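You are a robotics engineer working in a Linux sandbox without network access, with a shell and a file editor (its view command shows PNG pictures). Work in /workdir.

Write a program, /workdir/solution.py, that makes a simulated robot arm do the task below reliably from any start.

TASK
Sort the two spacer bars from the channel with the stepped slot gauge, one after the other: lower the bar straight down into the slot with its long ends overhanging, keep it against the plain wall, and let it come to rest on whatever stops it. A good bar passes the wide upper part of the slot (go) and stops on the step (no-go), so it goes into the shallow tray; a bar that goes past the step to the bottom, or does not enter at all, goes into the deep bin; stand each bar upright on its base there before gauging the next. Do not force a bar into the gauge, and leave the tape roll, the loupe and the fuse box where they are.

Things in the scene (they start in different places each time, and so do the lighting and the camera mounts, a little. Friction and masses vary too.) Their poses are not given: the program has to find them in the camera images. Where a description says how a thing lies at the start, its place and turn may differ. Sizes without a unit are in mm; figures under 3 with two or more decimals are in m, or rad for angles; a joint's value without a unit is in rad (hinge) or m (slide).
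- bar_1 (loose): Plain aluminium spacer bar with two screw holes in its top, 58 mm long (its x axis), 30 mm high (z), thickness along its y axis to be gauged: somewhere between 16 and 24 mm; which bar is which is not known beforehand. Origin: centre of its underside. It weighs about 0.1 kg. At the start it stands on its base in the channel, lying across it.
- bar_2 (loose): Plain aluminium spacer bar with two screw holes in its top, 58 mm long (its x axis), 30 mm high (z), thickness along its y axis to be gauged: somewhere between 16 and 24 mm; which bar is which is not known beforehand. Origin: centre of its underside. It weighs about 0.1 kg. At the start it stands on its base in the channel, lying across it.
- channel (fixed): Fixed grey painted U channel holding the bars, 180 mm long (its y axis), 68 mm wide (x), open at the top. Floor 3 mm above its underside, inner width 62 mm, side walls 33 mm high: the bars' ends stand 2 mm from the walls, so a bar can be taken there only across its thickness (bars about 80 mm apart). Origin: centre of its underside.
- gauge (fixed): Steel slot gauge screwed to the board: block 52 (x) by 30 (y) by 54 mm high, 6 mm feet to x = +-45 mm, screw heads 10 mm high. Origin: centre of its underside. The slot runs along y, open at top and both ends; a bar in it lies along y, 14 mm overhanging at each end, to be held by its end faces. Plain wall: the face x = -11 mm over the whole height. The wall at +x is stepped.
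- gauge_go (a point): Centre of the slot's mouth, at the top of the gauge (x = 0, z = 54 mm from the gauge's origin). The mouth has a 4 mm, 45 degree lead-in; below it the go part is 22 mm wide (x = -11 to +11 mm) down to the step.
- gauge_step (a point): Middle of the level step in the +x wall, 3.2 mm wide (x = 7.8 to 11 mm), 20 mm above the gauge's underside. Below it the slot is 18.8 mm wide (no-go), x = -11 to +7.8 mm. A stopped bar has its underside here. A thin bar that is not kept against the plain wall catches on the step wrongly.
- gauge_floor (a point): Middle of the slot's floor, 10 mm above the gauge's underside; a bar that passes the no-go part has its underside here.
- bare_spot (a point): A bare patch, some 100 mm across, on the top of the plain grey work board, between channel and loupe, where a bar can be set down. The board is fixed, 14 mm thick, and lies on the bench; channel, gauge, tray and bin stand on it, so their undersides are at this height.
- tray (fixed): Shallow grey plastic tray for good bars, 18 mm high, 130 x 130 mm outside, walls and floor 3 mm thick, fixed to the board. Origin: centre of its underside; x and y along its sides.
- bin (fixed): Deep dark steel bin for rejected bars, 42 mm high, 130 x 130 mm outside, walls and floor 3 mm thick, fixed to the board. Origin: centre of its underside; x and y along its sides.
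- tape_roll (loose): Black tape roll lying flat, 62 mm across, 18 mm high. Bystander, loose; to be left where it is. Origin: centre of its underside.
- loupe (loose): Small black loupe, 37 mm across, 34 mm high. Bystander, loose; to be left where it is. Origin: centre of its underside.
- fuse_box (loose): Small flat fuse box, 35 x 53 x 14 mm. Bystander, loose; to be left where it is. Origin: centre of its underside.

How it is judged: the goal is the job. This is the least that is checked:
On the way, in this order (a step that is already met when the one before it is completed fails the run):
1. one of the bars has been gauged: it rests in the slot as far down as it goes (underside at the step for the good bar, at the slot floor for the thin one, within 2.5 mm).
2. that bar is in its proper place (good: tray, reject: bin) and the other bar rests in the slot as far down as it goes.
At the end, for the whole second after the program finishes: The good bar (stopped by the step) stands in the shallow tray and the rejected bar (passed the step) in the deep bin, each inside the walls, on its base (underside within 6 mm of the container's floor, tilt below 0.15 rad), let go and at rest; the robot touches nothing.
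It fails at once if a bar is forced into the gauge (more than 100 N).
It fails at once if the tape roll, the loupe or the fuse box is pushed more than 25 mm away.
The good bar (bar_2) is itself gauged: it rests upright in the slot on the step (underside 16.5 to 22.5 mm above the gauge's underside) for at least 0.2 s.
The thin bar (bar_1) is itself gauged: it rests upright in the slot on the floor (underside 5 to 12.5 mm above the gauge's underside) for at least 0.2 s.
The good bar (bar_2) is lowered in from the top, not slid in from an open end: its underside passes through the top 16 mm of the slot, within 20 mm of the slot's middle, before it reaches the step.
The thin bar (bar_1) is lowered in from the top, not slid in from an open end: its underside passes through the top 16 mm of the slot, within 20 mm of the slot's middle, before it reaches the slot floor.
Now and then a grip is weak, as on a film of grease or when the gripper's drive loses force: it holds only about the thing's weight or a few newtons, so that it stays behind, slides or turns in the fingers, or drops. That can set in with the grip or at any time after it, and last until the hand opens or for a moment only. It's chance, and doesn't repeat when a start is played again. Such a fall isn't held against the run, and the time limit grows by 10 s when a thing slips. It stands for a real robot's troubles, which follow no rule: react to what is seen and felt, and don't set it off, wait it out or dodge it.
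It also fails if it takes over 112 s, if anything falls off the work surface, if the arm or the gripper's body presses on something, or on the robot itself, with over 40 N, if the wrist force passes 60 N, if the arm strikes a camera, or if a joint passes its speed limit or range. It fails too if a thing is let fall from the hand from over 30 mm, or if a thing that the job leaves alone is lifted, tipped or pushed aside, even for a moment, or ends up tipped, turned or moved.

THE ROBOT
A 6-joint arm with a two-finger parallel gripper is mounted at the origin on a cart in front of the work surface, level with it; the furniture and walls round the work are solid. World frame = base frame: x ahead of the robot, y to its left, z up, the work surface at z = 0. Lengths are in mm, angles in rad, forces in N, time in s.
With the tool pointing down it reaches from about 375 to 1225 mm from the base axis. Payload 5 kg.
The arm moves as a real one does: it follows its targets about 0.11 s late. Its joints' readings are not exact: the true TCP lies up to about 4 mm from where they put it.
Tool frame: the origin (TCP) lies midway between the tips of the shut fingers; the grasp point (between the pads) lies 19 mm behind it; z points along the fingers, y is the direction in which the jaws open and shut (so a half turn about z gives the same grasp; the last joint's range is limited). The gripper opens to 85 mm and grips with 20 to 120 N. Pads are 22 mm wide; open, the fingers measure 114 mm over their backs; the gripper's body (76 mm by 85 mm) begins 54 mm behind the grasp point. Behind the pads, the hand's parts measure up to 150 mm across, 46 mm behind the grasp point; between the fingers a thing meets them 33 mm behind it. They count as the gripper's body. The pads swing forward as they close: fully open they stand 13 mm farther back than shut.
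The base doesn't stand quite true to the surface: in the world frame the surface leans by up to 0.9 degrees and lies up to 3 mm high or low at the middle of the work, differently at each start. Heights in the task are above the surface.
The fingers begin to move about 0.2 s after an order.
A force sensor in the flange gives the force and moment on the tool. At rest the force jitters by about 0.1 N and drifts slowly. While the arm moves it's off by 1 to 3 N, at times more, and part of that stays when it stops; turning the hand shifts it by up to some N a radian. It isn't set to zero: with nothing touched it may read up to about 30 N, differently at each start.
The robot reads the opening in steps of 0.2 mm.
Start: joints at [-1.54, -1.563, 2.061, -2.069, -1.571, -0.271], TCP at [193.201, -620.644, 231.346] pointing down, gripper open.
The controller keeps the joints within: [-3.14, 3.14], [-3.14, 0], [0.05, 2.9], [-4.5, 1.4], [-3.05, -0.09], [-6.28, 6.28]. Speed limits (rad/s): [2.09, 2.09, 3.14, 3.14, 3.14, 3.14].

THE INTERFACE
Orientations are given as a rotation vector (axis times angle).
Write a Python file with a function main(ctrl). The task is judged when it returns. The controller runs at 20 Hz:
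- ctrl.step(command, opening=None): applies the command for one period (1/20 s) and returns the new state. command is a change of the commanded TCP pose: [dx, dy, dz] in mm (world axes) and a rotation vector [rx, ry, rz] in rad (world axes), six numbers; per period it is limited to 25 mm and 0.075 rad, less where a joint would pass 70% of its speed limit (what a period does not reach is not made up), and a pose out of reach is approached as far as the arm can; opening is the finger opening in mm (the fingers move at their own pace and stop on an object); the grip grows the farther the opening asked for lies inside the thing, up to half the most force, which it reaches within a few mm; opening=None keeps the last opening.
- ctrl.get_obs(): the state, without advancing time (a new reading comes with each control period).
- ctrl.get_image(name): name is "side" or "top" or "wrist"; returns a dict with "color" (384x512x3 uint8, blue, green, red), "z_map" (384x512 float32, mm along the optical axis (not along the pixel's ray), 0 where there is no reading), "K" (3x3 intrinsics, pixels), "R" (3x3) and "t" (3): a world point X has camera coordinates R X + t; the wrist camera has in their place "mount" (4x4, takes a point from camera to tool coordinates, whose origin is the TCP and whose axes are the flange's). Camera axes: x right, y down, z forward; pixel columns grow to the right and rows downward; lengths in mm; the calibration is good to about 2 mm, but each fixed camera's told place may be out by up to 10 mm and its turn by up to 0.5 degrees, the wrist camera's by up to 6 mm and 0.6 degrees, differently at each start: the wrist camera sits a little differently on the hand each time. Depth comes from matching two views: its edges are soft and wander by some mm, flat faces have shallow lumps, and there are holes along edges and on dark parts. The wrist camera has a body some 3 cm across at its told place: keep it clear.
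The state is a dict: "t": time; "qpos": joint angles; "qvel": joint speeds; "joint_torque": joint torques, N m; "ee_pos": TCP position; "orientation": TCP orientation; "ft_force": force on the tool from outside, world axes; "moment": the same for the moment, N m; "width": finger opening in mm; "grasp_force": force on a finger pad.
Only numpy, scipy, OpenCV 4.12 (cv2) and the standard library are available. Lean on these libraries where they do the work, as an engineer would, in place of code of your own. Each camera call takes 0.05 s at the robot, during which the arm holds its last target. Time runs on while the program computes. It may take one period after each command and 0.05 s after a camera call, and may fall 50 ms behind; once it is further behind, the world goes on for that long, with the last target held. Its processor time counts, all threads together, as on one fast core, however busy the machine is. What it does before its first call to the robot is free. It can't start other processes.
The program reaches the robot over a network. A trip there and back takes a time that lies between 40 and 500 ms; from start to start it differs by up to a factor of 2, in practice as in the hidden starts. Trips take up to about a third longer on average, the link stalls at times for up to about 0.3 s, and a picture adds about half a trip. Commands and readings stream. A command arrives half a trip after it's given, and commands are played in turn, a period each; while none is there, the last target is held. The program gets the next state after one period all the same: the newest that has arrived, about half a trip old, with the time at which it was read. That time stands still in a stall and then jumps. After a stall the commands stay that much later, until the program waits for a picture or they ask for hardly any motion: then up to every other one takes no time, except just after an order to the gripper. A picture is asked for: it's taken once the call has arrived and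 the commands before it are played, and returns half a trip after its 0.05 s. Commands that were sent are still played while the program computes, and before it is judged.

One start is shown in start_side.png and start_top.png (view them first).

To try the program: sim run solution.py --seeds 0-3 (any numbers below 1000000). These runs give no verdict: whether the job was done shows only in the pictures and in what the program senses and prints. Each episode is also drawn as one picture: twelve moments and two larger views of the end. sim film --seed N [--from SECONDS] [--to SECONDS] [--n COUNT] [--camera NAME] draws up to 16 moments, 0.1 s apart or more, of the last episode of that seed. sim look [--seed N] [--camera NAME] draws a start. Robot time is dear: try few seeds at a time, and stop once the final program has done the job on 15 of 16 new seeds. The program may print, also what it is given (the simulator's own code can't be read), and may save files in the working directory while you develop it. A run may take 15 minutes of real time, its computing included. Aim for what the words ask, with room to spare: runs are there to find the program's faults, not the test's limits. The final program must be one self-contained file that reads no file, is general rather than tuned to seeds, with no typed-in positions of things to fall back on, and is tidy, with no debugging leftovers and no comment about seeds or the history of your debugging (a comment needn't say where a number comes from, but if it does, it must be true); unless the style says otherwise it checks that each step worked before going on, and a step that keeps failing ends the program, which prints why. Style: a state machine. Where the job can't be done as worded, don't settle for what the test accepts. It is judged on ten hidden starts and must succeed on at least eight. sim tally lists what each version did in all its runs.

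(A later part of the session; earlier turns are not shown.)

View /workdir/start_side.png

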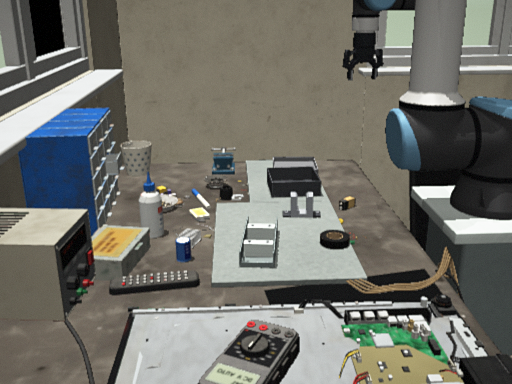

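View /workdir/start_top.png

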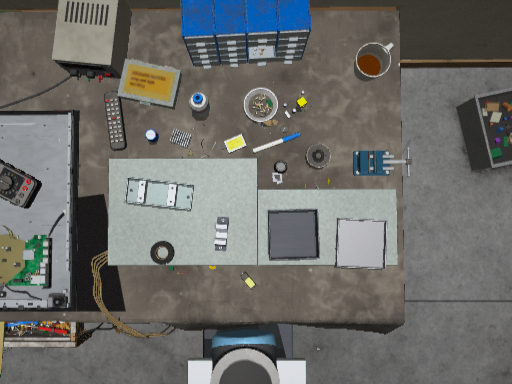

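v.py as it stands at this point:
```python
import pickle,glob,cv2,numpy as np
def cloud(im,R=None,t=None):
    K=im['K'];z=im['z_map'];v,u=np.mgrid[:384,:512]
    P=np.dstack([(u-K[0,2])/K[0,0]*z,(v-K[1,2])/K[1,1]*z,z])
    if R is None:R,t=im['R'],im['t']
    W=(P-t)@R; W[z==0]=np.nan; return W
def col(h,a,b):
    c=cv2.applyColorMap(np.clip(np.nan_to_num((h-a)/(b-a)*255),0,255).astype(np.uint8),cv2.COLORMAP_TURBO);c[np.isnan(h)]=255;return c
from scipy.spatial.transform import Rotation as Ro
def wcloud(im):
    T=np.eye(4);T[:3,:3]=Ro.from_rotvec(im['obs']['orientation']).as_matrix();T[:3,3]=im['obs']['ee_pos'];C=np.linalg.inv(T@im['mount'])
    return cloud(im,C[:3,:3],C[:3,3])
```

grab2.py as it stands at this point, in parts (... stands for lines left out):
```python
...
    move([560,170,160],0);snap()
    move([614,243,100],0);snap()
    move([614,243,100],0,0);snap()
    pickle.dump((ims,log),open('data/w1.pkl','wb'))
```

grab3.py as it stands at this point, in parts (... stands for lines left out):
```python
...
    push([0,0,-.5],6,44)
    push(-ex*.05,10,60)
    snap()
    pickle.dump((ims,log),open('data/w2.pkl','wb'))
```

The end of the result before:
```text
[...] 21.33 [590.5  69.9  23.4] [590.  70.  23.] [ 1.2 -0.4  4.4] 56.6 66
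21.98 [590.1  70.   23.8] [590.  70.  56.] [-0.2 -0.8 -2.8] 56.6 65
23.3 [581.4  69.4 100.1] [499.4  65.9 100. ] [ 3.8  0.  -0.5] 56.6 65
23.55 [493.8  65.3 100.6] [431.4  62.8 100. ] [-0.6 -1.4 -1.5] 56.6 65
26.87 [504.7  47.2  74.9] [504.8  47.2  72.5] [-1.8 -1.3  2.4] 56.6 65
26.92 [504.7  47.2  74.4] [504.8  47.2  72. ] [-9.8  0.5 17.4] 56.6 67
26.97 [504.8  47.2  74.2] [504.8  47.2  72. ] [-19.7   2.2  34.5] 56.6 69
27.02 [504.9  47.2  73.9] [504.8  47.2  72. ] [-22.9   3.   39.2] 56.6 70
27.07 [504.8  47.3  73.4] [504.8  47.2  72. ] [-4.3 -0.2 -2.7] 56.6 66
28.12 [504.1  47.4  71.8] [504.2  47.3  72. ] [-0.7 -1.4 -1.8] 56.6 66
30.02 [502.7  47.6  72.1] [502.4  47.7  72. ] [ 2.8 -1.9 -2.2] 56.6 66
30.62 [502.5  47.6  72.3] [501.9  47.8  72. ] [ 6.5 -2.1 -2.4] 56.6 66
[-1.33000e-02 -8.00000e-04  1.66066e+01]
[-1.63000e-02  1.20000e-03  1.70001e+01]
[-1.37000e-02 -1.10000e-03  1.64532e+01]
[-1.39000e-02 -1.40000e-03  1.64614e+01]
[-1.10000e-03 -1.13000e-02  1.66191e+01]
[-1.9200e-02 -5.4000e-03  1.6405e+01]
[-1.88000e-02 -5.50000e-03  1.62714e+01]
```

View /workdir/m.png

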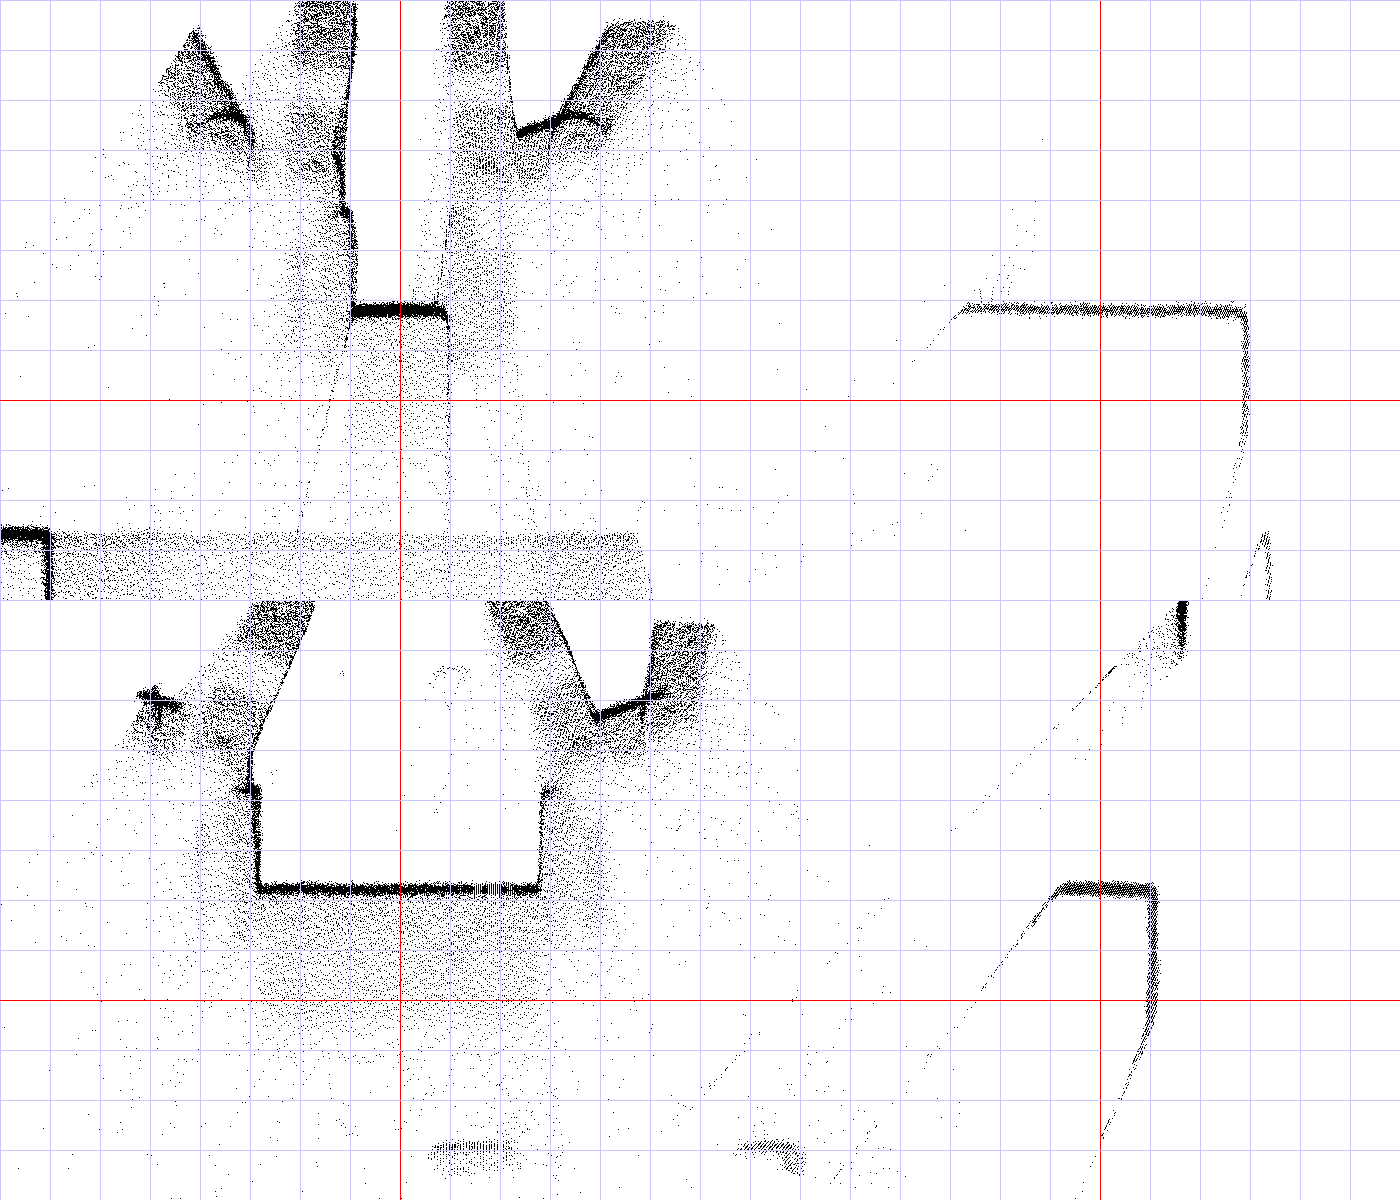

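```bash
cd /workdir; cat > solution.py <<'E'
"""Sort two spacer bars with a stepped go / no-go slot gauge.

The program is a state machine (class Sorter).  A bar normally goes through

    locate -> pick (across its thickness) -> set_aside -> locate -> pick (by its ends)
           -> gauge -> read -> pick -> place -> locate (checks the result) -> next_bar

After a slip or a drop the machine returns to `locate` or `set_aside` and plans afresh from
what the wrist camera sees.

Units are mm, rad, N and s.  Poses are 4x4 matrices.  From the survey on they are in the board
frame (z = 0 on the board's top).  A bar's pose has its origin at the bar's centre.
"""
from dataclasses import dataclass, replace
from itertools import product

import cv2
import numpy as np
from scipy.optimize import least_squares
from scipy.spatial.transform import Rotation

# ---- The things.  Shapes are lists of boxes (x0, x1, y0, y1, height). ----
BOARD_THICKNESS = 14.0
BAR_LENGTH, BAR_HEIGHT = 58.0, 30.0
HOLE_OFFSET, HOLE_RADIUS = 18.2, 2.6          # screw holes in a bar's top
GAUGE_TOP, LEAD_IN_END, GAUGE_STEP, GAUGE_FLOOR = 54.0, 50.0, 20.0, 10.0
GO_WIDTH, NO_GO_WIDTH = 22.0, 18.8
SCREW_OFFSET, SCREW_TOP, SOCKET_RADIUS = 36.5, 10.0, 1.8   # screws in the gauge's feet
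CONTAINER_FLOOR = 3.0


def container_shape(height):
    return [(-65, 65, -65, 65, CONTAINER_FLOOR), (-65, -62, -65, 65, height),
            (62, 65, -65, 65, height), (-65, 65, -65, -62, height), (-65, 65, 62, 65, height)]


SHAPES = {
    "gauge": [(-45, 45, -15, 15, 10), (-26, -11, -15, 15, 54), (11, 26, -15, 15, 54)],
    "bin": container_shape(42),
    "channel": [(-34, 34, -90, 90, 3), (-34, -31, -90, 90, 33), (31, 34, -90, 90, 33)],
    "tray": container_shape(18),
}
# Height above which each fixture's outline is matched, and the turn that maps it onto itself.
OUTLINES = {"gauge": (46, np.pi), "bin": (26, np.pi / 2), "channel": (20, np.pi),
            "tray": (7, np.pi / 2)}

# ---- The hand. ----
FULL_OPEN = 85.0
PAD_SIZE = np.array([22.0, 7.0, 37.5])
PAD_SQUEEZE = 1.3        # a gripped thing is this much thicker than the opening reads
JAW_ROOM = 14.0          # the jaws open this much wider than the bar
FIRM_GRIP = 25.0         # least pad force of a sound grip
MAX_LEAN = np.radians(52)

# ---- Motion and touch. ----
PERIOD = 0.05
TRAVEL_SPEED, TURN_SPEED = 420.0, 1.3
CREEP_SPEED = 2.5        # wherever contact is expected
TRAVEL_HEIGHT = 67.0     # of the lowest point of hand and bar: clears the gauge
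SURVEY_HEIGHT = 265.0
TOUCH_FORCE, WALL_FORCE, STOP_FORCE, BUMP_FORCE = 4.0, 3.0, 7.0, 25.0
MAX_FAULTS = 6           # per bar
MAX_PICKS = 12           # per bar


class Fault(Exception):
    """A step did not work, and may be tried again."""


class Dropped(Fault):
    """The bar is no longer between the fingers."""


class GiveUp(Exception):
    """The job cannot go on."""


# ======================================== Geometry ========================================

def pose_of(rotation=np.eye(3), position=(0, 0, 0)):
    pose = np.eye(4)
    pose[:3, :3], pose[:3, 3] = rotation, position
    return pose


def shift(x=0.0, y=0.0, z=0.0):
    return pose_of(position=(x, y, z))


def turn(axis, angle):
    return pose_of(Rotation.from_euler(axis, angle).as_matrix())


def apply(pose, points):
    return np.asarray(points) @ pose[:3, :3].T + pose[:3, 3]


def unit(vector):
    return vector / np.linalg.norm(vector)


def axes_from(z_axis, x_hint):
    """The rotation with the given z axis whose x axis is nearest to the hint."""
    z_axis = unit(z_axis)
    y_axis = unit(np.cross(z_axis, x_hint))
    return np.column_stack([np.cross(y_axis, z_axis), y_axis, z_axis])


def rotation_between(start, goal):
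    return Rotation.from_matrix(goal[:3, :3] @ start[:3, :3].T).as_rotvec()


def angle_between(start, goal):
    return np.linalg.norm(rotation_between(start, goal))


def yaw_of(pose):
    return np.arctan2(pose[1, 0], pose[0, 0])


def tilt_of(pose):
    return np.arccos(np.clip(pose[2, 2], -1, 1))


def lean_of(hand):
    return np.pi - tilt_of(hand)


def wrapped(angle, period):
    return (angle + period / 2) % period - period / 2


def pointing_down(x, y, z, yaw):
    return shift(x, y, z) @ turn("z", yaw) @ turn("x", np.pi)


def box_distance(points, half_size):
    """Signed distance from the surface of a box centred on the origin."""
    excess = np.abs(points) - half_size
    return np.linalg.norm(np.maximum(excess, 0), axis=-1) + np.minimum(excess.max(axis=-1), 0)


def thinned(points, count):
    return points[::max(1, len(points) // count)]


def fit_ground(points):
    """Plane z = a x + b y + c through the bulk of the points, and the points that lie on it."""
    design = np.column_stack([points[:, :2], np.ones(len(points))])
    plane = np.array([0, 0, np.median(points[:, 2])])
    for limit in (8, 5, 3, 2, 1.5, 1.2, 1.2):
        near = np.abs(points[:, 2] - design @ plane) < limit
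        plane = np.linalg.lstsq(design[near], points[near, 2], rcond=None)[0]
    return plane, points[near]


@dataclass
class Bar:
    pose: np.ndarray
    thickness: float

    @property
    def size(self):
        return np.array([BAR_LENGTH, self.thickness, BAR_HEIGHT])

    @property
    def centre(self):
        return self.pose[:3, 3]

    def corners(self):
        return apply(self.pose, np.array(list(product((-0.5, 0.5), repeat=3))) * self.size)

    def moved(self, transform):
        return replace(self, pose=transform @ self.pose)


def tip_setback(opening):
    """How far the finger tips stand behind the TCP."""
    return np.interp(opening, [0, 25, 45, 58, 72, 85], [0, 0.3, 2, 4.5, 8, 13])


def hand_outline(opening):
    """Points, in the tool frame, on the parts of the hand that could meet something."""
    def block(xs, ys, zs):
        return np.array(list(product(xs, ys, zs)), float)

    half, tip = opening / 2, -tip_setback(opening)
    finger = np.vstack([
        block(np.linspace(-11, 11, 5), half + np.array([0, 4, 8]), tip - np.arange(0, 31, 10)),
        block((-14, 0, 14), half + np.array([0, 7, 15]), (tip - 38,)),
        block((-20, 0, 20), np.linspace(0, half + 33, 8), (-58,))])
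    body = block(np.linspace(-43, 43, 9), np.linspace(-43, 43, 9), (-73, -95, -120, -150, -190))
    camera = block((55, 75, 98), (-8, 15, 38), (-120, -142, -165))
    return np.vstack([finger, finger * [1, -1, 1], body, camera])


class HeightMap:
    """Heights over the board on a square grid; rows run along x, columns along y."""
    CELL = 2.0

    def __init__(self, origin, heights):
        self.origin, self.heights = origin, heights

    def copy(self):
        return HeightMap(self.origin, self.heights.copy())

    def cells(self, points):
        index = np.rint((points[..., :2] - self.origin) / self.CELL).astype(int)
        return (np.clip(index[..., 0], 0, self.heights.shape[0] - 1),
                np.clip(index[..., 1], 0, self.heights.shape[1] - 1))

    def at(self, points):
        return self.heights[self.cells(points)]

    def positions(self):
        return np.stack(np.indices(self.heights.shape), axis=-1) * self.CELL + self.origin

    def add_points(self, points):
        np.fmax.at(self.heights, self.cells(points), points[:, 2].astype(np.float32))

    def render(self, shape, pose, margin):
        """The heights of a shape, grown by the margin, on this grid; -inf beside it."""
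        x, y = np.moveaxis((self.positions() - pose[:2, 3]) @ turn("z", yaw_of(pose))[:2, :2], -1, 0)
        image = np.full(self.heights.shape, -np.inf, np.float32)
        for x0, x1, y0, y1, height in shape:
            inside = (x >= x0 - margin) & (x <= x1 + margin) & (y >= y0 - margin) & (y <= y1 + margin)
            image[inside] = np.maximum(image[inside], height)
        return image

    def add_shape(self, shape, pose, margin):
        self.heights = np.maximum(self.heights, self.render(shape, pose, margin))

    def add_bar(self, bar):
        x, y, _ = bar.size / 2
        self.add_shape([(-x, x, -y, y, bar.corners()[:, 2].max())], bar.pose, 4)

    def clears(self, points):
        return bool(np.all(points[:, 2] > self.at(points) + 2))


# ======================================= Perception =======================================

def camera_points(depth, intrinsics):
    rows, columns = np.indices(depth.shape, dtype=np.float32)
    return np.dstack([(columns - float(intrinsics[0, 2])) / float(intrinsics[0, 0]) * depth,
                      (rows - float(intrinsics[1, 2])) / float(intrinsics[1, 1]) * depth, depth])


def square(size):
    return np.ones((size, size), np.uint8)


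class View:
    """A wrist picture with its points and surface normals."""

    def __init__(self, image, hand, mount, opening):
        self.intrinsics, self.hand, self.camera = image["K"], hand, hand @ mount
        self.log_grey = np.log(cv2.cvtColor(image["color"], cv2.COLOR_BGR2GRAY).astype(np.float32) + 8)
        depth = cv2.medianBlur(image["z_map"], 3)
        local = camera_points(depth, self.intrinsics)
        smooth = cv2.GaussianBlur(local, (0, 0), 1.6)
        normals = np.cross(cv2.Sobel(smooth, -1, 0, 1), cv2.Sobel(smooth, -1, 1, 0))
        normals /= np.sqrt(np.einsum("ijk,ijk->ij", normals, normals))[..., None] + 1e-9
        self.pixel_area = (depth / self.intrinsics[0, 0]) ** 2
        self.points = cv2.transform(local, self.camera[:3])
        self.normals = cv2.transform(normals, self.camera[:3, :3])
        self.tool_points = cv2.transform(local, mount[:3])
        x, y, z = np.moveaxis(self.tool_points, -1, 0)
        self.on_hand = (z < -50) | ((z < 3) & (np.abs(x) < 22) & (np.abs(y) > opening / 2 - 3)
                                    & (np.abs(y) < opening / 2 + 35))
        self.valid = depth > 0
        # Soft depth edges show as surfaces that run along the line of sight.
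        facing = -np.einsum("ijk,ijk->ij", normals, local) > 0.25 * depth
        self.solid = facing & (cv2.erode(self.valid.astype(np.uint8), square(5)) > 0)

    def level_points(self):
        """Points on surfaces that face up."""
        return self.points[self.solid & ~self.on_hand & (self.normals[..., 2] > 0.93)]

    def dark_disc(self, plane, x, radius, reach):
        """The centre of a dark disc within reach of (x, 0) on a plane's face, or None."""
        scale = 0.25
        half = int((reach + 2 * radius) / scale)
        to_camera = np.linalg.inv(self.camera) @ plane @ shift(x - half * scale, -half * scale)
        homography = self.intrinsics @ (to_camera[:3, [0, 1, 3]] * [scale, scale, 1])
        patch = cv2.warpPerspective(self.log_grey, homography, (2 * half + 1,) * 2,
                                    flags=cv2.INTER_LINEAR | cv2.WARP_INVERSE_MAP,
                                    borderMode=cv2.BORDER_REPLICATE)
        span = int(1.7 * radius / scale)
        distance = np.hypot(*(np.indices((2 * span + 1,) * 2) - span)) * scale
        disc, ring = distance <= radius, (distance > radius) & (distance <= 1.7 * radius)
        kernel = (ring / ring.sum() - disc / disc.sum()).astype(np.float32)
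        response = cv2.matchTemplate(patch, kernel, cv2.TM_CCORR)
        _, contrast, _, peak = cv2.minMaxLoc(response)
        if contrast < 0.45:
            return None
        offset = (np.array(peak) + span - half) * scale
        return apply(plane, [x + offset[0], offset[1], 0])

    def align_to_discs(self, plane, offset, radius, reach):
        """The plane's pose centred on, and turned to, two dark discs at x = +-offset, or None."""
        discs = [self.dark_disc(plane, x, radius, reach) for x in (-offset, offset)]
        if discs[0] is None or discs[1] is None:
            return None
        span = discs[1] - discs[0]
        if abs(np.linalg.norm(span) - 2 * offset) > 2.5:
            return None
        return pose_of(axes_from(plane[:3, 2], span), (discs[0] + discs[1]) / 2)

    def align_to_holes(self, bar):
        """The bar centred on the screw holes in its top, or None if they are not seen there."""
        top = self.align_to_discs(bar.pose @ shift(z=BAR_HEIGHT / 2), HOLE_OFFSET, HOLE_RADIUS, 5)
        return None if top is None else replace(bar, pose=top @ shift(z=-BAR_HEIGHT / 2))


def find_board(image):
    """The work board's outline (a convex polygon in x, y) in the top camera's picture."""
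    depth = cv2.medianBlur(image["z_map"], 5)
    points = (camera_points(depth, image["K"]) - image["t"]) @ image["R"]
    level = (depth > 0) & (np.abs(points[..., 2] - BOARD_THICKNESS + 4) < 20)
    grey = cv2.medianBlur(cv2.cvtColor(image["color"], cv2.COLOR_BGR2GRAY), 5)
    threshold, _ = cv2.threshold(grey[level], 0, 255, cv2.THRESH_OTSU)
    bright = cv2.morphologyEx((level & (grey > threshold)).astype(np.uint8), cv2.MORPH_OPEN, square(5))
    count, groups = cv2.connectedComponents(cv2.dilate(bright, square(9)))
    areas = np.bincount(groups[bright > 0], minlength=max(count, 2))
    if areas.max() < 5000:
        raise Fault("the top camera does not show the board")
    board = points[(groups == areas.argmax()) & (bright > 0)]
    return cv2.convexHull(board[:, :2].astype(np.float32))[:, 0]


def mount_correction(view, opening):
    """The shift that brings the finger pads, as the wrist camera sees them, to their true place."""
    centre = np.array([0, (opening + PAD_SIZE[1]) / 2, -tip_setback(opening) - PAD_SIZE[2] / 2])

    def distance(offset, points):
        moved = points + offset
        moved[:, 1] = np.abs(moved[:, 1])
        return box_distance(moved - centre, PAD_SIZE / 2)

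    points = view.tool_points[view.solid & (view.tool_points[..., 2] < 0)].astype(float)
    offset = np.zeros(3)
    for limit in (8, 4, 2):
        near = thinned(points[distance(offset, points) < limit], 800)
        if len(near) < 200:
            raise Fault("the wrist camera does not show the finger pads")
        offset = least_squares(distance, offset, args=(near,), loss="cauchy", f_scale=limit / 5).x
    return offset


def match_fixture(scan, name, region):
    """The pose in the region at which a fixture's outline best matches the scanned heights."""
    level, period = OUTLINES[name]
    seen = cv2.GaussianBlur((scan.heights > level).astype(np.float32), (0, 0), 1.5)
    half = int(np.hypot(*np.abs(SHAPES[name]).max(axis=0)[[0, 2]]) / scan.CELL) + 4
    grid = HeightMap(np.full(2, -half * scan.CELL), np.zeros((2 * half + 1,) * 2))
    column, row, width, height = cv2.boundingRect(region.astype(np.uint8))
    seen = np.pad(seen, half)[row:row + height + 2 * half, column:column + width + 2 * half]

    def match(yaw):
        outline = (grid.render(SHAPES[name], turn("z", yaw), 0.7) > level).astype(np.float32)
        outline = cv2.GaussianBlur(outline, (0, 0), 1.5)
        kernel = outline - outline.mean()
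        scores = cv2.matchTemplate(seen, kernel, cv2.TM_CCORR) / float(np.sum(kernel * outline))
        _, score, _, (v, u) = cv2.minMaxLoc(scores)
        return score, yaw, row + u, column + v

    _, yaw, _, _ = max(map(match, np.arange(-period / 2, period / 2, np.radians(6))))
    score, yaw, u, v = max(map(match, yaw + np.radians(np.arange(-3, 4))))
    if score < 0.4:
        raise Fault(f"the {name} is not found")
    return shift(*(scan.origin + scan.CELL * np.array([u, v]))) @ turn("z", wrapped(yaw, period))


def measure_gauge(view, rough):
    """The gauge's exact pose, +x towards the stepped wall, from a view straight down the slot."""
    x, y, z = apply(np.linalg.inv(rough), view.level_points()).T
    top = z[(np.abs(x) < 28) & (np.abs(y) < 15) & (np.abs(z - GAUGE_TOP) < 6)]
    if len(top) < 200:
        raise Fault("the gauge's top is not seen")
    screws = view.align_to_discs(rough @ shift(z=np.median(top) - GAUGE_TOP + SCREW_TOP),
                                 SCREW_OFFSET, SOCKET_RADIUS, 7)
    if screws is None:
        raise Fault("the gauge's screws are not seen")
    gauge = screws @ shift(z=-SCREW_TOP)
    x, y, z = apply(np.linalg.inv(gauge), view.points[view.valid]).T
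    beside_wall = (np.abs(y) < 12) & (np.abs(np.abs(x) - 8.5) < 1.5) & (z < GAUGE_STEP + 5)
    rise = np.mean(z[beside_wall & (x > 0)]) - np.mean(z[beside_wall & (x < 0)])
    if not abs(rise) > 1.5:
        raise Fault("the gauge's step is not seen")
    return gauge if rise > 0 else gauge @ turn("z", np.pi)


def fit_face(view, patch):
    """The pose (x along the longer side) and the size of the flat face that fills most of a patch."""
    points, normals = view.points[patch].astype(float), view.normals[patch]
    trials = thinned(normals, 40)
    normal = trials[np.argmax(np.sum(normals @ trials.T > 0.97, axis=0))]
    flat = points[normals @ normal > 0.95]
    centre = np.median(flat, axis=0)
    for limit in (4, 1.5):
        near = flat[np.abs((flat - centre) @ normal) < limit]
        if len(near) < 30:
            return None
        centre = near.mean(axis=0)
        normal = np.linalg.eigh(np.cov(near.T))[1][:, 0]
    plane = pose_of(axes_from(normal * np.sign(normal[2]), [1, 0, 0]), centre)
    grown = (cv2.dilate(patch.astype(np.uint8), square(5)) > 0) & view.valid
    local = apply(np.linalg.inv(plane), view.points[grown])
    middle, size, angle = cv2.minAreaRect(local[np.abs(local[:, 2]) < 1.8, :2].astype(np.float32))
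    angle = np.radians(angle + (90 if size[0] < size[1] else 0))
    return plane @ shift(*middle) @ turn("z", angle), max(size), min(size)


def find_bars(view, background, thickness=None):
    """The bars that stand out of the background, however they lie."""
    height = view.points[..., 2]
    raised = (view.solid & ~view.on_hand & (view.normals[..., 2] > 0.6) & (height < 110)
              & (height > background.at(view.points) + 7))
    count, patches = cv2.connectedComponents(cv2.morphologyEx(
        raised.astype(np.uint8), cv2.MORPH_OPEN, square(3)))
    areas = np.bincount(patches.ravel(), view.pixel_area.ravel(), count)
    faces = [fit_face(view, patches == index) for index in range(1, count) if areas[index] > 150]
    bars = [bar_under_face(view, *face, thickness) for face in faces if face is not None]
    return [bar for bar in bars if bar is not None]


def bar_under_face(view, face, length, width, thickness):
    """The bar that has this face uppermost, or None.  Its holes tell its top from its base."""
    if not (24 < length < 68 and 11 < width < 36):
        return None
    thickness = thickness or float(np.clip(width, 16, 24))
    if length < 38:
        pose = face @ shift(z=-BAR_LENGTH / 2) @ turn("y", np.pi / 2)
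    elif width > (thickness + BAR_HEIGHT) / 2:
        pose = face @ shift(z=-thickness / 2) @ turn("x", np.pi / 2)
    else:
        pose = face @ shift(z=-BAR_HEIGHT / 2)
    if pose[:3, 2] @ (view.camera[:3, 3] - pose[:3, 3]) < 0:
        pose = pose @ turn("x", np.pi)
    return view.align_to_holes(Bar(pose, thickness)) or Bar(pose @ turn("x", np.pi), thickness)


def track_held_bar(view, held, opening):
    """The held bar in the tool frame after any sliding or turning between the pads, or None."""
    x, y, z = np.moveaxis(view.tool_points, -1, 0)
    between = (view.solid & (np.abs(y) < opening / 2 - 3) & (np.abs(x) < 50) & (z > -48) & (z < 22)
               & (view.points[..., 2] > held.moved(view.hand).corners()[:, 2].min() + 3))
    points = thinned(view.tool_points[between].astype(float), 300)
    if len(points) < 100:
        return None

    def slipped(slip):
        rotation = turn("y", slip[2] / 20)[:3, :3]
        return pose_of(rotation @ held.pose[:3, :3], held.centre + [slip[0], 0, slip[1]])

    def distance(slip):
        return box_distance(apply(np.linalg.inv(slipped(slip)), points), held.size / 2)

    for sink, angle in product((0, 10), (0, 0.5, -0.5, 1.0, -1.0)):
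        fit = least_squares(distance, [0, sink, angle * 20], loss="soft_l1", f_scale=0.7, max_nfev=25)
        if np.mean(np.abs(fit.fun) < 1.2) > 0.85:
            return replace(held, pose=slipped(fit.x))
    return None


# ======================================== Planning ========================================

@dataclass
class Grasp:
    hand: np.ndarray     # pose of the TCP
    axis: int            # the bar's axis along the jaws: 0 by its ends, 1 across its thickness
    slant: float         # angle between the fingers and the bar's own vertical


def plan_grasp(bar, obstacles):
    """The free grasp that comes most nearly from the bar's top, by its ends if they are free."""
    options = []
    for axis, sign, angle in product(range(3), (1, -1), np.radians(np.arange(-180, 180, 22.5))):
        jaws = np.eye(3)[axis] * sign
        fingers = Rotation.from_rotvec(jaws * angle).apply([0, 0, -1] if axis < 2 else [0, -1, 0])
        hand = bar.pose @ pose_of(np.column_stack([np.cross(jaws, fingers), jaws, fingers]))
        if lean_of(hand) < MAX_LEAN:
            slant = np.arccos(np.clip(-fingers[2], -1, 1))
            options.append((slant + 0.5 * axis + 0.02 * abs(yaw_of(hand)), Grasp(hand, axis, slant)))
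    for _, grasp in sorted(options, key=lambda option: option[0]):
        size = bar.size[grasp.axis]
        outline = np.vstack([hand_outline(size + JAW_ROOM), hand_outline(size)])
        deepest = grasp.hand @ shift(z=5 + tip_setback(size))
        for rise in range(0, 13, 2):
            hand = shift(z=rise) @ deepest
            bite = bar.corners()[:, 2].max() - apply(hand, hand_outline(size))[:, 2].min()
            if bite > 10 and obstacles.clears(apply(hand, outline)):
                return replace(grasp, hand=hand)
    return None


def plan_set_aside(held, opening, hand_now, spot, obstacles):
    """The hand pose that rests the held bar on the spot, upright or as a step towards upright."""
    rests = [np.eye(4), turn("x", np.pi / 2), turn("x", -np.pi / 2), turn("x", np.pi),
             turn("y", np.pi / 2), turn("y", -np.pi / 2)]
    outline = hand_outline(opening + JAW_ROOM)
    for rest in rests:
        options = []
        for yaw in np.radians(np.arange(-180, 180, 30)):
            bar = replace(held, pose=spot @ turn("z", yaw) @ rest)
            bar = bar.moved(shift(z=-bar.corners()[:, 2].min()))
            hand = bar.pose @ np.linalg.inv(held.pose)
            if lean_of(hand) < MAX_LEAN and abs(yaw_of(hand)) < 2.3:
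                cost = abs(wrapped(yaw, np.pi)) + 0.3 * angle_between(hand_now, hand)
                options.append((cost, hand, bar))
        for _, hand, bar in sorted(options, key=lambda option: option[0]):
            if obstacles.clears(apply(hand, outline) + [0, 0, 1.5]):
                following = plan_grasp(bar, obstacles)
                if following is not None and following.slant < max(tilt_of(bar.pose) - 0.5, 0.1):
                    return hand
    raise Fault("there is no room to set the bar down")


# ========================================= Motion =========================================

class Arm:
    """Moves the TCP in the working frame and watches the grip and the wrist force."""

    def __init__(self, ctrl):
        self.ctrl, self.state = ctrl, ctrl.get_obs()
        self.frame = np.eye(4)
        self.target = self.measured()
        self.opening = FULL_OPEN
        self.grip_width = None
        self.mount_shift = np.zeros(3)
        self.fresh = True

    def measured(self):
        rotation = Rotation.from_rotvec(self.state["orientation"]).as_matrix()
        return np.linalg.inv(self.frame) @ pose_of(rotation, self.state["ee_pos"])

    def force(self):
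        return self.state["ft_force"] @ self.frame[:3, :3]

    def use_frame(self, frame):
        self.target = np.linalg.inv(frame) @ self.frame @ self.target
        self.frame = frame

    def step(self, target=None):
        target = self.target if target is None else target
        change = np.array([target[:3, 3] - self.target[:3, 3], rotation_between(self.target, target)])
        self.target, before = target, self.state["t"]
        self.state = self.ctrl.step((change @ self.frame[:3, :3].T).ravel(), self.opening)
        self.fresh = self.state["t"] > before
        if self.grip_width is not None and self.state["width"] < self.grip_width - 3:
            if self.state["grasp_force"] < 1:
                self.grip_width = None
                raise Dropped("the bar has left the fingers")

    def advance(self, velocity):
        """One period at the velocity; the arm waits instead while the readings are stalled."""
        self.step(shift(*np.multiply(velocity, PERIOD)) @ self.target if self.fresh else None)

    def wait_for(self, condition, timeout):
        deadline = self.state["t"] + timeout
        while self.state["t"] < deadline:
            self.step()
            if condition():
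                return True
        return False

    def move(self, goal, speed=TRAVEL_SPEED):
        """A straight move with a trapezoidal speed profile; it backs off if it bumps."""
        start, rest_force = self.target, self.force()
        line, rotation = goal[:3, 3] - start[:3, 3], rotation_between(start, goal)
        distance, angle = np.linalg.norm(line), np.linalg.norm(rotation)
        if distance < 0.05 and angle < 0.001:
            return
        ramp = int(np.clip(np.sqrt(max(distance / 3.5, angle / 0.012)) + 1, 2, 6))
        cruise = int(max(distance / speed / PERIOD, angle / TURN_SPEED / PERIOD) + 1)
        profile = np.convolve(np.ones(max(cruise, ramp + 1)), np.ones(ramp))
        for share in np.cumsum(profile) / profile.sum():
            self.step(pose_of(Rotation.from_rotvec(share * rotation).as_matrix() @ start[:3, :3],
                              start[:3, 3] + share * line))
            push = self.force() - rest_force
            if np.linalg.norm(push) > BUMP_FORCE + 5 * angle:
                self.step(shift(*2 * unit(push)) @ self.measured())
                raise Fault("the hand bumped into something")

    def settle(self):
        """Waits for the arm to reach its target, and makes up any motion that was cut short."""
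        def arrived():
            return (np.linalg.norm(self.measured()[:3, 3] - self.target[:3, 3]) < 0.5
                    and angle_between(self.measured(), self.target) < 0.003
                    and np.abs(self.state["qvel"]).max() < 0.02)

        if not self.wait_for(arrived, 1.5):
            goal, self.target = self.target, self.measured()
            self.move(goal, 60)
            if not self.wait_for(arrived, 1.5):
                raise Fault("the arm does not reach its target")

    def rest_force(self):
        readings = []
        for _ in range(3):
            self.step()
            readings.append(self.force())
        return np.mean(readings, axis=0)

    def grip(self, size):
        """Closes the jaws gradually, since the pads press the bar down as they swing forward."""
        for self.opening in np.arange(min(self.opening, size + 8), size - 8, -1.6):
            self.step()
        firm = self.wait_for(lambda: self.state["grasp_force"] > FIRM_GRIP, 1.2)
        self.step()
        self.step()
        if not firm or abs(self.state["width"] + PAD_SQUEEZE - size) > 4:
            self.release(size)
            raise Fault("the grip is not firm")
        self.grip_width = self.state["width"]

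    def release(self, size):
        self.grip_width, self.opening = None, min(size + JAW_ROOM, FULL_OPEN)
        if not self.wait_for(lambda: self.state["width"] > self.opening - 3, 2.0):
            raise GiveUp("the hand does not open")

    def look(self):
        image = self.ctrl.get_image("wrist")
        self.state = self.ctrl.get_obs()
        mount = shift(*self.mount_shift) @ image["mount"]
        return View(image, self.measured(), mount, self.state["width"])


# ====================================== State machine ======================================

class Sorter:
    """Each state is a method that returns the next state; None ends the job."""

    def __init__(self, ctrl):
        self.ctrl, self.arm = ctrl, Arm(ctrl)
        self.fixtures = {}       # name -> pose
        self.scenery = None      # height map of everything but the bars
        self.obstacles = None    # the same with the bar that is not being worked on
        self.overviews = []      # hand poses from which the board is seen
        self.spot = None         # bare place for changing the grip; x runs along the slot
        self.waiting = []        # bars still in the channel
        self.done = []           # (bar, name of its container)
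        self.bar = None          # the bar being worked on, as last seen
        self.held = None         # the same bar in the tool frame, while gripped
        self.grasp = None
        self.thickness = None    # as felt by the jaws
        self.destination = None  # "tray" or "bin", once gauged
        self.faults = self.picks = 0

    def run(self):
        state = self.survey
        while state is not None:
            try:
                state = state()
            except Fault as fault:
                self.report(f"{state.__name__}: {fault}")
                self.faults += 1
                if self.faults > MAX_FAULTS:
                    raise GiveUp(f"{state.__name__} keeps failing: {fault}") from fault
                state = self.recovery(state, fault)

    def recovery(self, state, fault):
        if self.bar is None:
            return state
        if isinstance(fault, Dropped):
            self.bar, self.held = self.held.moved(self.arm.measured()), None
        return self.locate if self.held is None else self.set_aside

    def report(self, text):
        print(f"[{self.arm.state['t']:5.1f} s] {text}")

    # ---- States ----

    def survey(self):
        """Finds the board from above, then scans it with the wrist camera."""
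        outline = find_board(self.ctrl.get_image("top"))
        low, high = outline.min(axis=0), outline.max(axis=0)
        self.arm.use_frame(np.eye(4))
        self.overviews = [pointing_down((low[0] + high[0]) / 2 - 15, low[1] + share * (high[1] - low[1]),
                                        SURVEY_HEIGHT, 0) for share in (0.25, 0.75)]
        views = []
        for pose in self.overviews:
            self.arm.move(pose)
            self.arm.settle()
            if not views:
                self.arm.mount_shift += mount_correction(self.arm.look(), self.arm.state["width"])
            views.append(self.arm.look())
        self.build_maps(views, outline)
        return self.inspect_gauge

    def inspect_gauge(self):
        """Looks straight down the slot for the gauge's exact pose and its stepped side."""
        rough = self.fixtures["gauge"]
        mount = np.linalg.inv(self.arm.target) @ self.arm.look().camera
        above = rough @ pointing_down(4 - mount[0, 3], mount[1, 3], 85 + 10 * self.faults, 0)
        self.arm.move(above)
        self.arm.settle()
        self.fixtures["gauge"] = measure_gauge(self.arm.look(), rough)
        return self.inspect_channel

    def inspect_channel(self):
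        """Finds both bars."""
        channel = self.fixtures["channel"]
        bars = find_bars(self.view_from(channel @ pointing_down(0, 0, 85, 0)), self.scenery)
        bars = [bar for bar in bars if tilt_of(bar.pose) < 0.15
                and np.all(np.abs(apply(np.linalg.inv(channel), bar.centre)[:2]) < (15, 90))]
        if len(bars) != 2:
            raise Fault(f"{len(bars)} bars are seen in the channel")
        self.waiting = sorted(bars, key=lambda bar: np.linalg.norm(bar.centre - self.spot[:3, 3]))
        return self.next_bar

    def next_bar(self):
        if not self.waiting:
            self.report("both bars are sorted")
            return None
        self.bar = self.waiting.pop(0)
        self.thickness = self.destination = None
        self.faults = self.picks = 0
        self.obstacles = self.scenery.copy()
        for other in self.waiting + [bar for bar, _ in self.done]:
            self.obstacles.add_bar(other)
        return self.locate

    def locate(self):
        """Finds the loose bar, and sees whether it stands where it belongs."""
        bar = self.look_near(self.bar) or self.search()
        if np.linalg.norm((bar.centre - self.bar.centre)[:2]) > 20 or tilt_of(bar.pose) > 0.15:
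            bar = self.look_near(bar) or bar
        self.bar = self.levelled(bar)
        if self.destination is not None and self.stands_in(self.destination):
            self.report(f"the bar stands in the {self.destination}")
            self.done.append((self.bar, self.destination))
            return self.next_bar
        return self.pick

    def pick(self):
        """Grips the bar, lifts it and checks how it sits in the hand."""
        self.picks += 1
        if self.picks > MAX_PICKS:
            raise GiveUp("the bar keeps ending up where it should not")
        self.grasp = plan_grasp(self.bar, self.obstacles)
        if self.grasp is None:
            raise Fault("the bar lies where the fingers cannot reach it")
        size = self.bar.size[self.grasp.axis]
        self.arm.opening = size + JAW_ROOM
        offset = self.grasp.hand[:3, 3] - self.arm.target[:3, 3]
        if np.linalg.norm(offset) > 8 or angle_between(self.arm.target, self.grasp.hand) > 0.1:
            self.travel(self.lifted(self.grasp.hand))
        self.arm.move(self.grasp.hand, 160)
        self.arm.settle()
        self.arm.grip(size)
        if self.grasp.axis == 1:
            self.thickness = self.bar.thickness = self.arm.grip_width + PAD_SQUEEZE
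        self.held = self.bar.moved(np.linalg.inv(self.arm.target))
        self.held.pose[1, 3] = 0
        self.arm.move(self.lifted(self.arm.target), 70 if self.in_slot() else 160)
        self.check_held()
        if self.grasp.axis != 0 or self.grasp.slant > 0.1:
            return self.set_aside
        return self.gauge if self.destination is None else self.place

    def set_aside(self):
        """Rests the bar on the bare spot so that it can be gripped anew."""
        self.rise()
        self.put_down(plan_set_aside(self.held, self.arm.grip_width, self.arm.target,
                                     self.spot, self.obstacles))
        return self.locate

    def gauge(self):
        """Lowers the bar into the slot along the plain wall until something stops it."""
        gauge = self.fixtures["gauge"]
        gap = np.clip((GO_WIDTH - self.held.thickness) / 2, -1, 1.2)
        seat = gauge @ shift((self.held.thickness - GO_WIDTH) / 2 + gap, 0, BAR_HEIGHT / 2)
        self.travel(self.lifted(self.hand_for(seat @ turn("z", np.pi / 2))))
        view = self.check_held()
        seen = view.align_to_holes(self.held.moved(view.hand))
        if seen is None:
            raise Fault("the top of the held bar is not seen")
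        self.held = seen.moved(np.linalg.inv(view.hand))
        self.arm.move(self.hand_for(seat @ shift(z=GAUGE_TOP + 1.5) @ turn("z", np.pi / 2)), 40)
        self.arm.settle()
        rest = self.arm.rest_force()
        if self.enter_slot(rest):
            self.find_plain_wall(rest)
            self.slide_down(rest)
        self.arm.move(shift(z=0.4) @ self.arm.target)
        self.let_go()
        return self.read

    def read(self):
        """Sees how deep the bar, let go, rests in the slot, and decides where it belongs."""
        bars = find_bars(self.arm.look(), self.obstacles, self.thickness)
        if not bars:
            raise Fault("the bar is not seen in the slot")
        self.bar = min(bars, key=lambda bar: np.linalg.norm(bar.centre - self.bar.centre))
        if not self.in_slot() or tilt_of(self.bar.pose) > 0.12:
            raise Fault("the bar does not rest upright in the slot")
        depth = self.bar.centre[2] - BAR_HEIGHT / 2 - self.fixtures["gauge"][2, 3]
        # Each outcome: where the underside rests, the thicknesses that can rest there, the container.
        for where, level, thinnest, thickest, container in (
                ("on the floor", GAUGE_FLOOR, 0, NO_GO_WIDTH, "bin"),
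                ("on the step", GAUGE_STEP, NO_GO_WIDTH, GO_WIDTH, "tray"),
                ("in the mouth", LEAD_IN_END + 0.5, GO_WIDTH, np.inf, "bin")):
            if abs(depth - level) < 2.5:
                if not thinnest - 0.6 < self.bar.thickness < thickest + 0.6:
                    raise Fault(f"a bar {self.bar.thickness:.1f} mm thick has caught {where}")
                self.report(f"the bar rests {where} (underside at {depth:.1f} mm): to the {container}")
                self.destination = container
                return self.pick
        raise Fault(f"the bar is stuck with its underside at {depth:.1f} mm")

    def place(self):
        """Stands the bar in its container, beside any bar already there."""
        container = self.fixtures[self.destination]
        occupied = any(name == self.destination for _, name in self.done)
        self.put_down(self.hand_for(container @ shift(34 * occupied, 0, CONTAINER_FLOOR + BAR_HEIGHT / 2)
                                    @ turn("z", np.pi / 2)))
        return self.locate

    # ---- Mapping and looking ----

    def build_maps(self, views, outline):
        """Sets up the board frame, the fixtures' poses, the scenery and the bare spot."""
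        origin = outline.min(axis=0) - 120
        blank = HeightMap(origin, np.full(((np.ptp(outline, axis=0) + 240) / HeightMap.CELL).astype(int),
                                          np.nan, np.float32))
        board = np.zeros(blank.heights.shape, np.uint8)
        cv2.fillConvexPoly(board, np.column_stack(blank.cells(outline)[::-1]).astype(np.int32), 1)
        levels = [thinned(view.level_points(), 6000) for view in views]
        grounds = [fit_ground(points[board[blank.cells(points)] > 0]) for points in levels]
        plane, _ = fit_ground(np.vstack([points for _, points in grounds]))
        frame = pose_of(axes_from(np.array([-plane[0], -plane[1], 1]), [1, 0, 0]), (0, 0, plane[2]))
        self.arm.use_frame(frame)

        scan, solid = blank.copy(), blank.copy()
        for view, (own_plane, _) in zip(views, grounds):
            for heights, chosen in ((scan, view.valid), (solid, view.solid)):
                world = view.points[chosen & ~view.on_hand]
                points = apply(np.linalg.inv(frame), world)
                points[:, 2] = world[:, 2] - world[:, :2] @ own_plane[:2] - own_plane[2]
                heights.add_points(points)
        bare = np.abs(scan.heights) < 4.5
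        scan.heights[board == 0] = np.nan
        for name, shape in SHAPES.items():
            self.fixtures[name] = match_fixture(scan, name, board)
            footprint = scan.render(shape, self.fixtures[name], 9) > 0
            scan.heights[footprint] = solid.heights[footprint] = 0
            bare &= ~footprint

        # What was not seen beside the board counts as occupied.
        heights = np.where(np.isnan(solid.heights), np.where(board, 0, 60), solid.heights)
        heights[np.abs(heights) < 5] = 0
        heights = cv2.dilate(cv2.medianBlur(heights.astype(np.float32), 3), square(5))
        bystanders = heights > 8
        self.scenery = HeightMap(origin, heights)
        for name, shape in SHAPES.items():
            self.scenery.add_shape(shape, self.fixtures[name], 3)

        room = np.minimum(*(cv2.distanceTransform(free.astype(np.uint8), cv2.DIST_L2, 5) * blank.CELL - margin
                            for free, margin in ((cv2.medianBlur(bare.astype(np.uint8), 3), 0),
                                                 (~(bystanders & (board > 0)), 25))))
        way = sum(np.linalg.norm(blank.positions() - self.fixtures[name][:2, 3], axis=-1)
                  for name in ("channel", "gauge"))
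        best = np.unravel_index(np.argmax(np.minimum(room, 70) - 0.1 * way), room.shape)
        if room[best] < 36:
            raise Fault("there is no bare spot on the board")
        self.spot = shift(*blank.positions()[best]) @ turn("z", yaw_of(self.fixtures["gauge"]) + np.pi / 2)

    def view_from(self, pose):
        self.travel(pose)
        self.arm.settle()
        return self.arm.look()

    def look_near(self, bar):
        """The bar as seen from over the place where it is thought to be, or None."""
        self.rise()
        self.arm.opening = FULL_OPEN
        grasp = plan_grasp(bar, self.obstacles) if tilt_of(bar.pose) < 0.15 else None
        # Without a grasp in view, face the bar's top or base so that the holes can be told.
        facing = bar.pose[:3, 2 if tilt_of(bar.pose) > 0.8 and abs(bar.pose[2, 2]) < 0.7 else 1]
        yaw = wrapped(np.arctan2(facing[1], facing[0]), np.pi) if grasp is None else yaw_of(grasp.hand)
        height = max(TRAVEL_HEIGHT, min(bar.centre[2], 70) + 30)
        view = self.view_from(pointing_down(*bar.centre[:2], height, yaw))
        return min(find_bars(view, self.obstacles, self.thickness), default=None,
                   key=lambda seen: np.linalg.norm(seen.centre - bar.centre))

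    def search(self):
        """Looks for a lost bar from higher up: first where it was lost, then all over the board."""
        x, y = self.bar.centre[:2]
        for pose in [pointing_down(x - 30, y, 170, 0)] + sorted(self.overviews, key=lambda p: abs(p[1, 3] - y)):
            bars = find_bars(self.view_from(pose), self.obstacles, self.thickness)
            if bars:
                return min(bars, key=lambda seen: np.linalg.norm(seen.centre - self.bar.centre))
        raise Fault("the bar is nowhere to be seen")

    @staticmethod
    def levelled(bar):
        """The bar with the noise taken out of its tilt, if it rests flat on a face."""
        upward = bar.pose[2, :3]
        axis = np.argmax(np.abs(upward))
        if abs(upward[axis]) < np.cos(0.05):
            return bar
        rotation, _ = Rotation.align_vectors([[0, 0, 1]], [bar.pose[:3, axis] * np.sign(upward[axis])])
        return replace(bar, pose=pose_of(rotation.as_matrix() @ bar.pose[:3, :3], bar.centre))

    def in_slot(self):
        x, y, z = apply(np.linalg.inv(self.fixtures["gauge"]), self.bar.centre)
        return abs(x) < 8 and abs(y) < 20 and z < GAUGE_TOP + BAR_HEIGHT / 2

    def stands_in(self, name):
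        corners = apply(np.linalg.inv(self.fixtures[name]), self.bar.corners())
        return (tilt_of(self.bar.pose) < 0.08 and np.abs(corners[:, :2]).max() < 63
                and abs(corners[:, 2].min() - CONTAINER_FLOOR) < 5)

    def check_held(self):
        """Looks at the held bar; a Fault if it has slid or turned in the fingers."""
        view = self.arm.look()
        seen = track_held_bar(view, self.held, self.arm.grip_width)
        if seen is None:
            raise Fault("the bar is not seen in the hand")
        slide, twist = np.linalg.norm(seen.centre - self.held.centre), angle_between(seen.pose, self.held.pose)
        if slide > 3.5 or twist > 0.08:
            self.held = seen
            raise Fault(f"the bar has slid {slide:.1f} mm and turned {twist:.2f} rad in the fingers")
        self.held.pose[:3, 3] = seen.centre
        return view

    # ---- Carrying ----

    def lifted(self, hand):
        """The hand pose raised or lowered to the travel height."""
        points = hand_outline(0)
        if self.held is not None:
            points = np.vstack([points, self.held.corners()])
        return shift(z=TRAVEL_HEIGHT - apply(hand, points)[:, 2].min()) @ hand

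    def rise(self):
        above = self.lifted(self.arm.target)
        if above[2, 3] > self.arm.target[2, 3] + 2:
            self.arm.move(above, 200 if self.held is None else 70)

    def travel(self, hand):
        self.rise()
        self.arm.move(hand)

    def hand_for(self, bar_pose):
        """The hand pose that puts the held bar there, end for end if that takes less turning."""
        return min((bar_pose @ turn("z", yaw) @ np.linalg.inv(self.held.pose) for yaw in (0, np.pi)),
                   key=lambda hand: abs(yaw_of(hand)))

    def put_down(self, hand):
        """Carries the bar to where this hand pose rests it, feels for the surface and lets go."""
        goal = self.held.moved(hand)
        self.travel(self.lifted(hand))
        self.arm.move(shift(z=24) @ hand, 160)
        self.arm.settle()
        view = self.arm.look()
        seen = track_held_bar(view, self.held, self.arm.grip_width)
        if seen is not None:
            twisted = angle_between(seen.pose, self.held.pose) > 0.2
            self.held = seen
            if twisted:
                raise Fault("the bar has turned in the fingers")
        expected = goal.corners()[:, 2].min()
        points = view.level_points()
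        around = points[(np.linalg.norm(points[:, :2] - goal.centre[:2], axis=1) < 55)
                        & (np.abs(points[:, 2] - expected) < 5), 2]
        surface = np.median(around) if len(around) > 100 else expected
        gap = self.held.moved(self.arm.target).corners()[:, 2].min() - surface
        bottom = self.arm.target[2, 3] - gap - 3
        if seen is not None:
            self.arm.move(shift(z=-max(gap - 2, 0)) @ self.arm.target, 50)
            self.arm.settle()
        rest = self.arm.rest_force()
        while (self.arm.force() - rest)[2] < TOUCH_FORCE and self.arm.target[2, 3] > bottom:
            self.arm.advance([0, 0, -CREEP_SPEED])
        self.arm.step(shift(z=0.4) @ self.arm.target)
        self.let_go()

    def let_go(self):
        self.bar, self.held = self.held.moved(self.arm.target), None
        self.arm.release(self.arm.grip_width + PAD_SQUEEZE)

    # ---- Feeling the way down the slot ----

    def underside(self):
        """Commanded height of the held bar's underside above the gauge's."""
        return self.held.moved(self.arm.target).centre[2] - BAR_HEIGHT / 2 - self.fixtures["gauge"][2, 3]

    def slot_force(self, rest):
        """The force on the bar: away from the plain wall, and upward."""
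        force = (self.arm.force() - rest) @ self.fixtures["gauge"][:3, :3]
        return force[0], force[2]

    def slot_advance(self, away_from_wall, down):
        self.arm.advance(self.fixtures["gauge"][:3, :3] @ [away_from_wall, 0, -down])

    def enter_slot(self, rest):
        """Creeps through the lead-in, giving way sideways.  False if the bar does not enter."""
        blocked = 0
        while self.underside() > LEAD_IN_END - 3:
            side, up = self.slot_force(rest)
            blocked += up > STOP_FORCE
            if blocked > 40:
                return False
            speed = 6 if self.underside() > GAUGE_TOP - 1 else 3
            self.slot_advance(np.clip(0.25 * (side - np.clip(side, -1, 1)), -1.5, 1.5),
                              speed * np.clip(1 - (up - 2) / (STOP_FORCE - 1), -0.5, 1))
        return True

    def find_plain_wall(self, rest):
        for _ in range(70):
            if self.slot_force(rest)[0] > WALL_FORCE / 2:
                return
            self.slot_advance(-1.2 * 1.0, 0)
        raise Fault("the plain wall is not felt")

    def slide_down(self, rest):
        """Slides down the plain wall with a light side force, slowly near the step and the floor."""
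        while self.underside() > GAUGE_FLOOR - 2.5:
            side, up = self.slot_force(rest)
            if up > STOP_FORCE:
                return
            height = self.underside()
            near_stop = abs(height - GAUGE_STEP) < 2 or height < GAUGE_FLOOR + 2
            self.slot_advance(np.clip(0.15 * (side - WALL_FORCE), -1, 1), CREEP_SPEED if near_stop else 12)


def main(ctrl):
    cv2.setNumThreads(1)
    try:
        Sorter(ctrl).run()
    except GiveUp as reason:
        print(f"Stopped: {reason}")
E
cat > dev_survey.py <<'E'
import sys,pickle,time,numpy as np
sys.path.insert(0,'/workdir')
import solution as S
class Rec:
    def __init__(s,c): s.c=c;s.ims=[];s.log=[]
    def get_obs(s): return s.c.get_obs()
    def step(s,c,o=None):
        r=s.c.step(c,o);s.log.append(r);return r
    def get_image(s,n):
        im=dict(s.c.get_image(n));im['obs']=s.c.get_obs();im['name']=n;s.ims.append(im);return im
def main(ctrl):
    r=Rec(ctrl);m=S.Sorter(r)
    try:
        m.survey();m.report('survey');print(m.arm.mount_shift,{k:(v[:2,3].round(),round(S.yaw_of(v),2)) for k,v in m.fixtures.items()},m.spot[:2,3])
        m.inspect_gauge();m.report('gauge');print(m.fixtures['gauge'][:3,3],S.yaw_of(m.fixtures['gauge']))
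        m.inspect_channel();m.report('ch');print([(b.centre.round(1),round(b.thickness,1)) for b in m.waiting])
    except S.Fault as e: print('FAULT',e)
    finally: pickle.dump((r.ims,r.log),open(f'data/sv_{time.time_ns()}.pkl','wb'))
E
python3 -c "
from v import *
import solution as S,time
d=pickle.load(open(sorted(glob.glob('data/s_*'))[0],'rb'))
o=S.find_board(d['top']);print(o.min(0),o.max(0))
def V(im,sh=np.zeros(3)):return S.View(im,S.pose_of(Ro.from_rotvec(im['obs']['orientation']).as_matrix(),im['obs']['ee_pos']-[0,0,16]),S.shift(*sh)@im['mount'],im['obs']['width'])
ims,_=pickle.load(open('data/w1.pkl','rb'))
for im in ims[:7]:
    t=time.time();v=V(im);t1=time.time();sh=S.mount_correction(v,im['obs']['width']);print(sh,t1-t,time.time()-t1)
i2,_=pickle.load(open('data/w2.pkl','rb'))
v=V(i2[4],sh)
g=S.shift(504,47)@S.turn('z',-.2)
a=[v.dark_disc(g@S.shift(z=10.5),x,1.8,7) for x in(-36.5,36.5)];print(a,np.linalg.norm(a[0]-a[1]))
g=S.measure_gauge(v,g);print(g,S.yaw_of(g))
bg=S.HeightMap(np.array([300,-100]),np.zeros((300,300),'f'))
v=V(i2[2],sh);t=time.time()
for b in S.find_bars(v,bg):
  print(b.centre,b.thickness,S.tilt_of(b.pose),time.time()-t)
  a=[v.dark_disc(b.pose@S.shift(z=15),x,2.6,5) for x in(-18,18)]
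  if a[0] is not None and a[1] is not None:print(np.linalg.norm(a[0]-a[1]))
for i,rot in((1,0),(3,np.pi/2),(5,np.pi/2),(6,np.pi/2)):
  v=V(i2[i],sh);t=time.time();h=S.Bar(S.shift(z=-5)@S.turn('z',rot)@S.turn('x',np.pi),20.4)
  b=S.track_held_bar(v,h,i2[i]['obs']['width']);print(b.centre,S.rotation_between(h.pose,b.pose),time.time()-t)
  b=v.align_to_holes(b.moved(v.hand)).moved(np.linalg.inv(v.hand));print('  holes',b.centre,S.rotation_between(h.pose,b.pose))
"
```

```text
[ 390.94397 -395.1705 ] [690.40216 389.26547]
[3.69716689 3.01021372 7.99270436] 0.036332130432128906 0.04341006278991699
[3.52351575 3.11809665 9.66252593] 0.029520750045776367 0.04577970504760742
[ 3.58431629  3.19592489 10.42165146] 0.012306690216064453 0.04056549072265625
[3.619703   3.10027877 9.86782759] 0.010900735855102539 0.041062116622924805
[3.63578156 3.05440125 9.500972  ] 0.011137962341308594 0.04057645797729492
[3.52098604 3.13809858 9.90505437] 0.013778209686279297 0.03710341453552246
[ 3.42457777  3.05319432 10.02287262] 0.010840892791748047 0.04146862030029297
[array([468.91295251,  53.85741193,  10.5       ]), array([537.9546589 ,  38.33145691,  10.5       ])] 70.76589927359086
Traceback (most recent call last):
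  File "<string>", line 14, in <module>
    g=S.measure_gauge(v,g);print(g,S.yaw_of(g))
  File "/workdir/solution.py", line 380, in measure_gauge
    raise Fault("the gauge's top is not seen")
solution.Fault: the gauge's top is not seen
```

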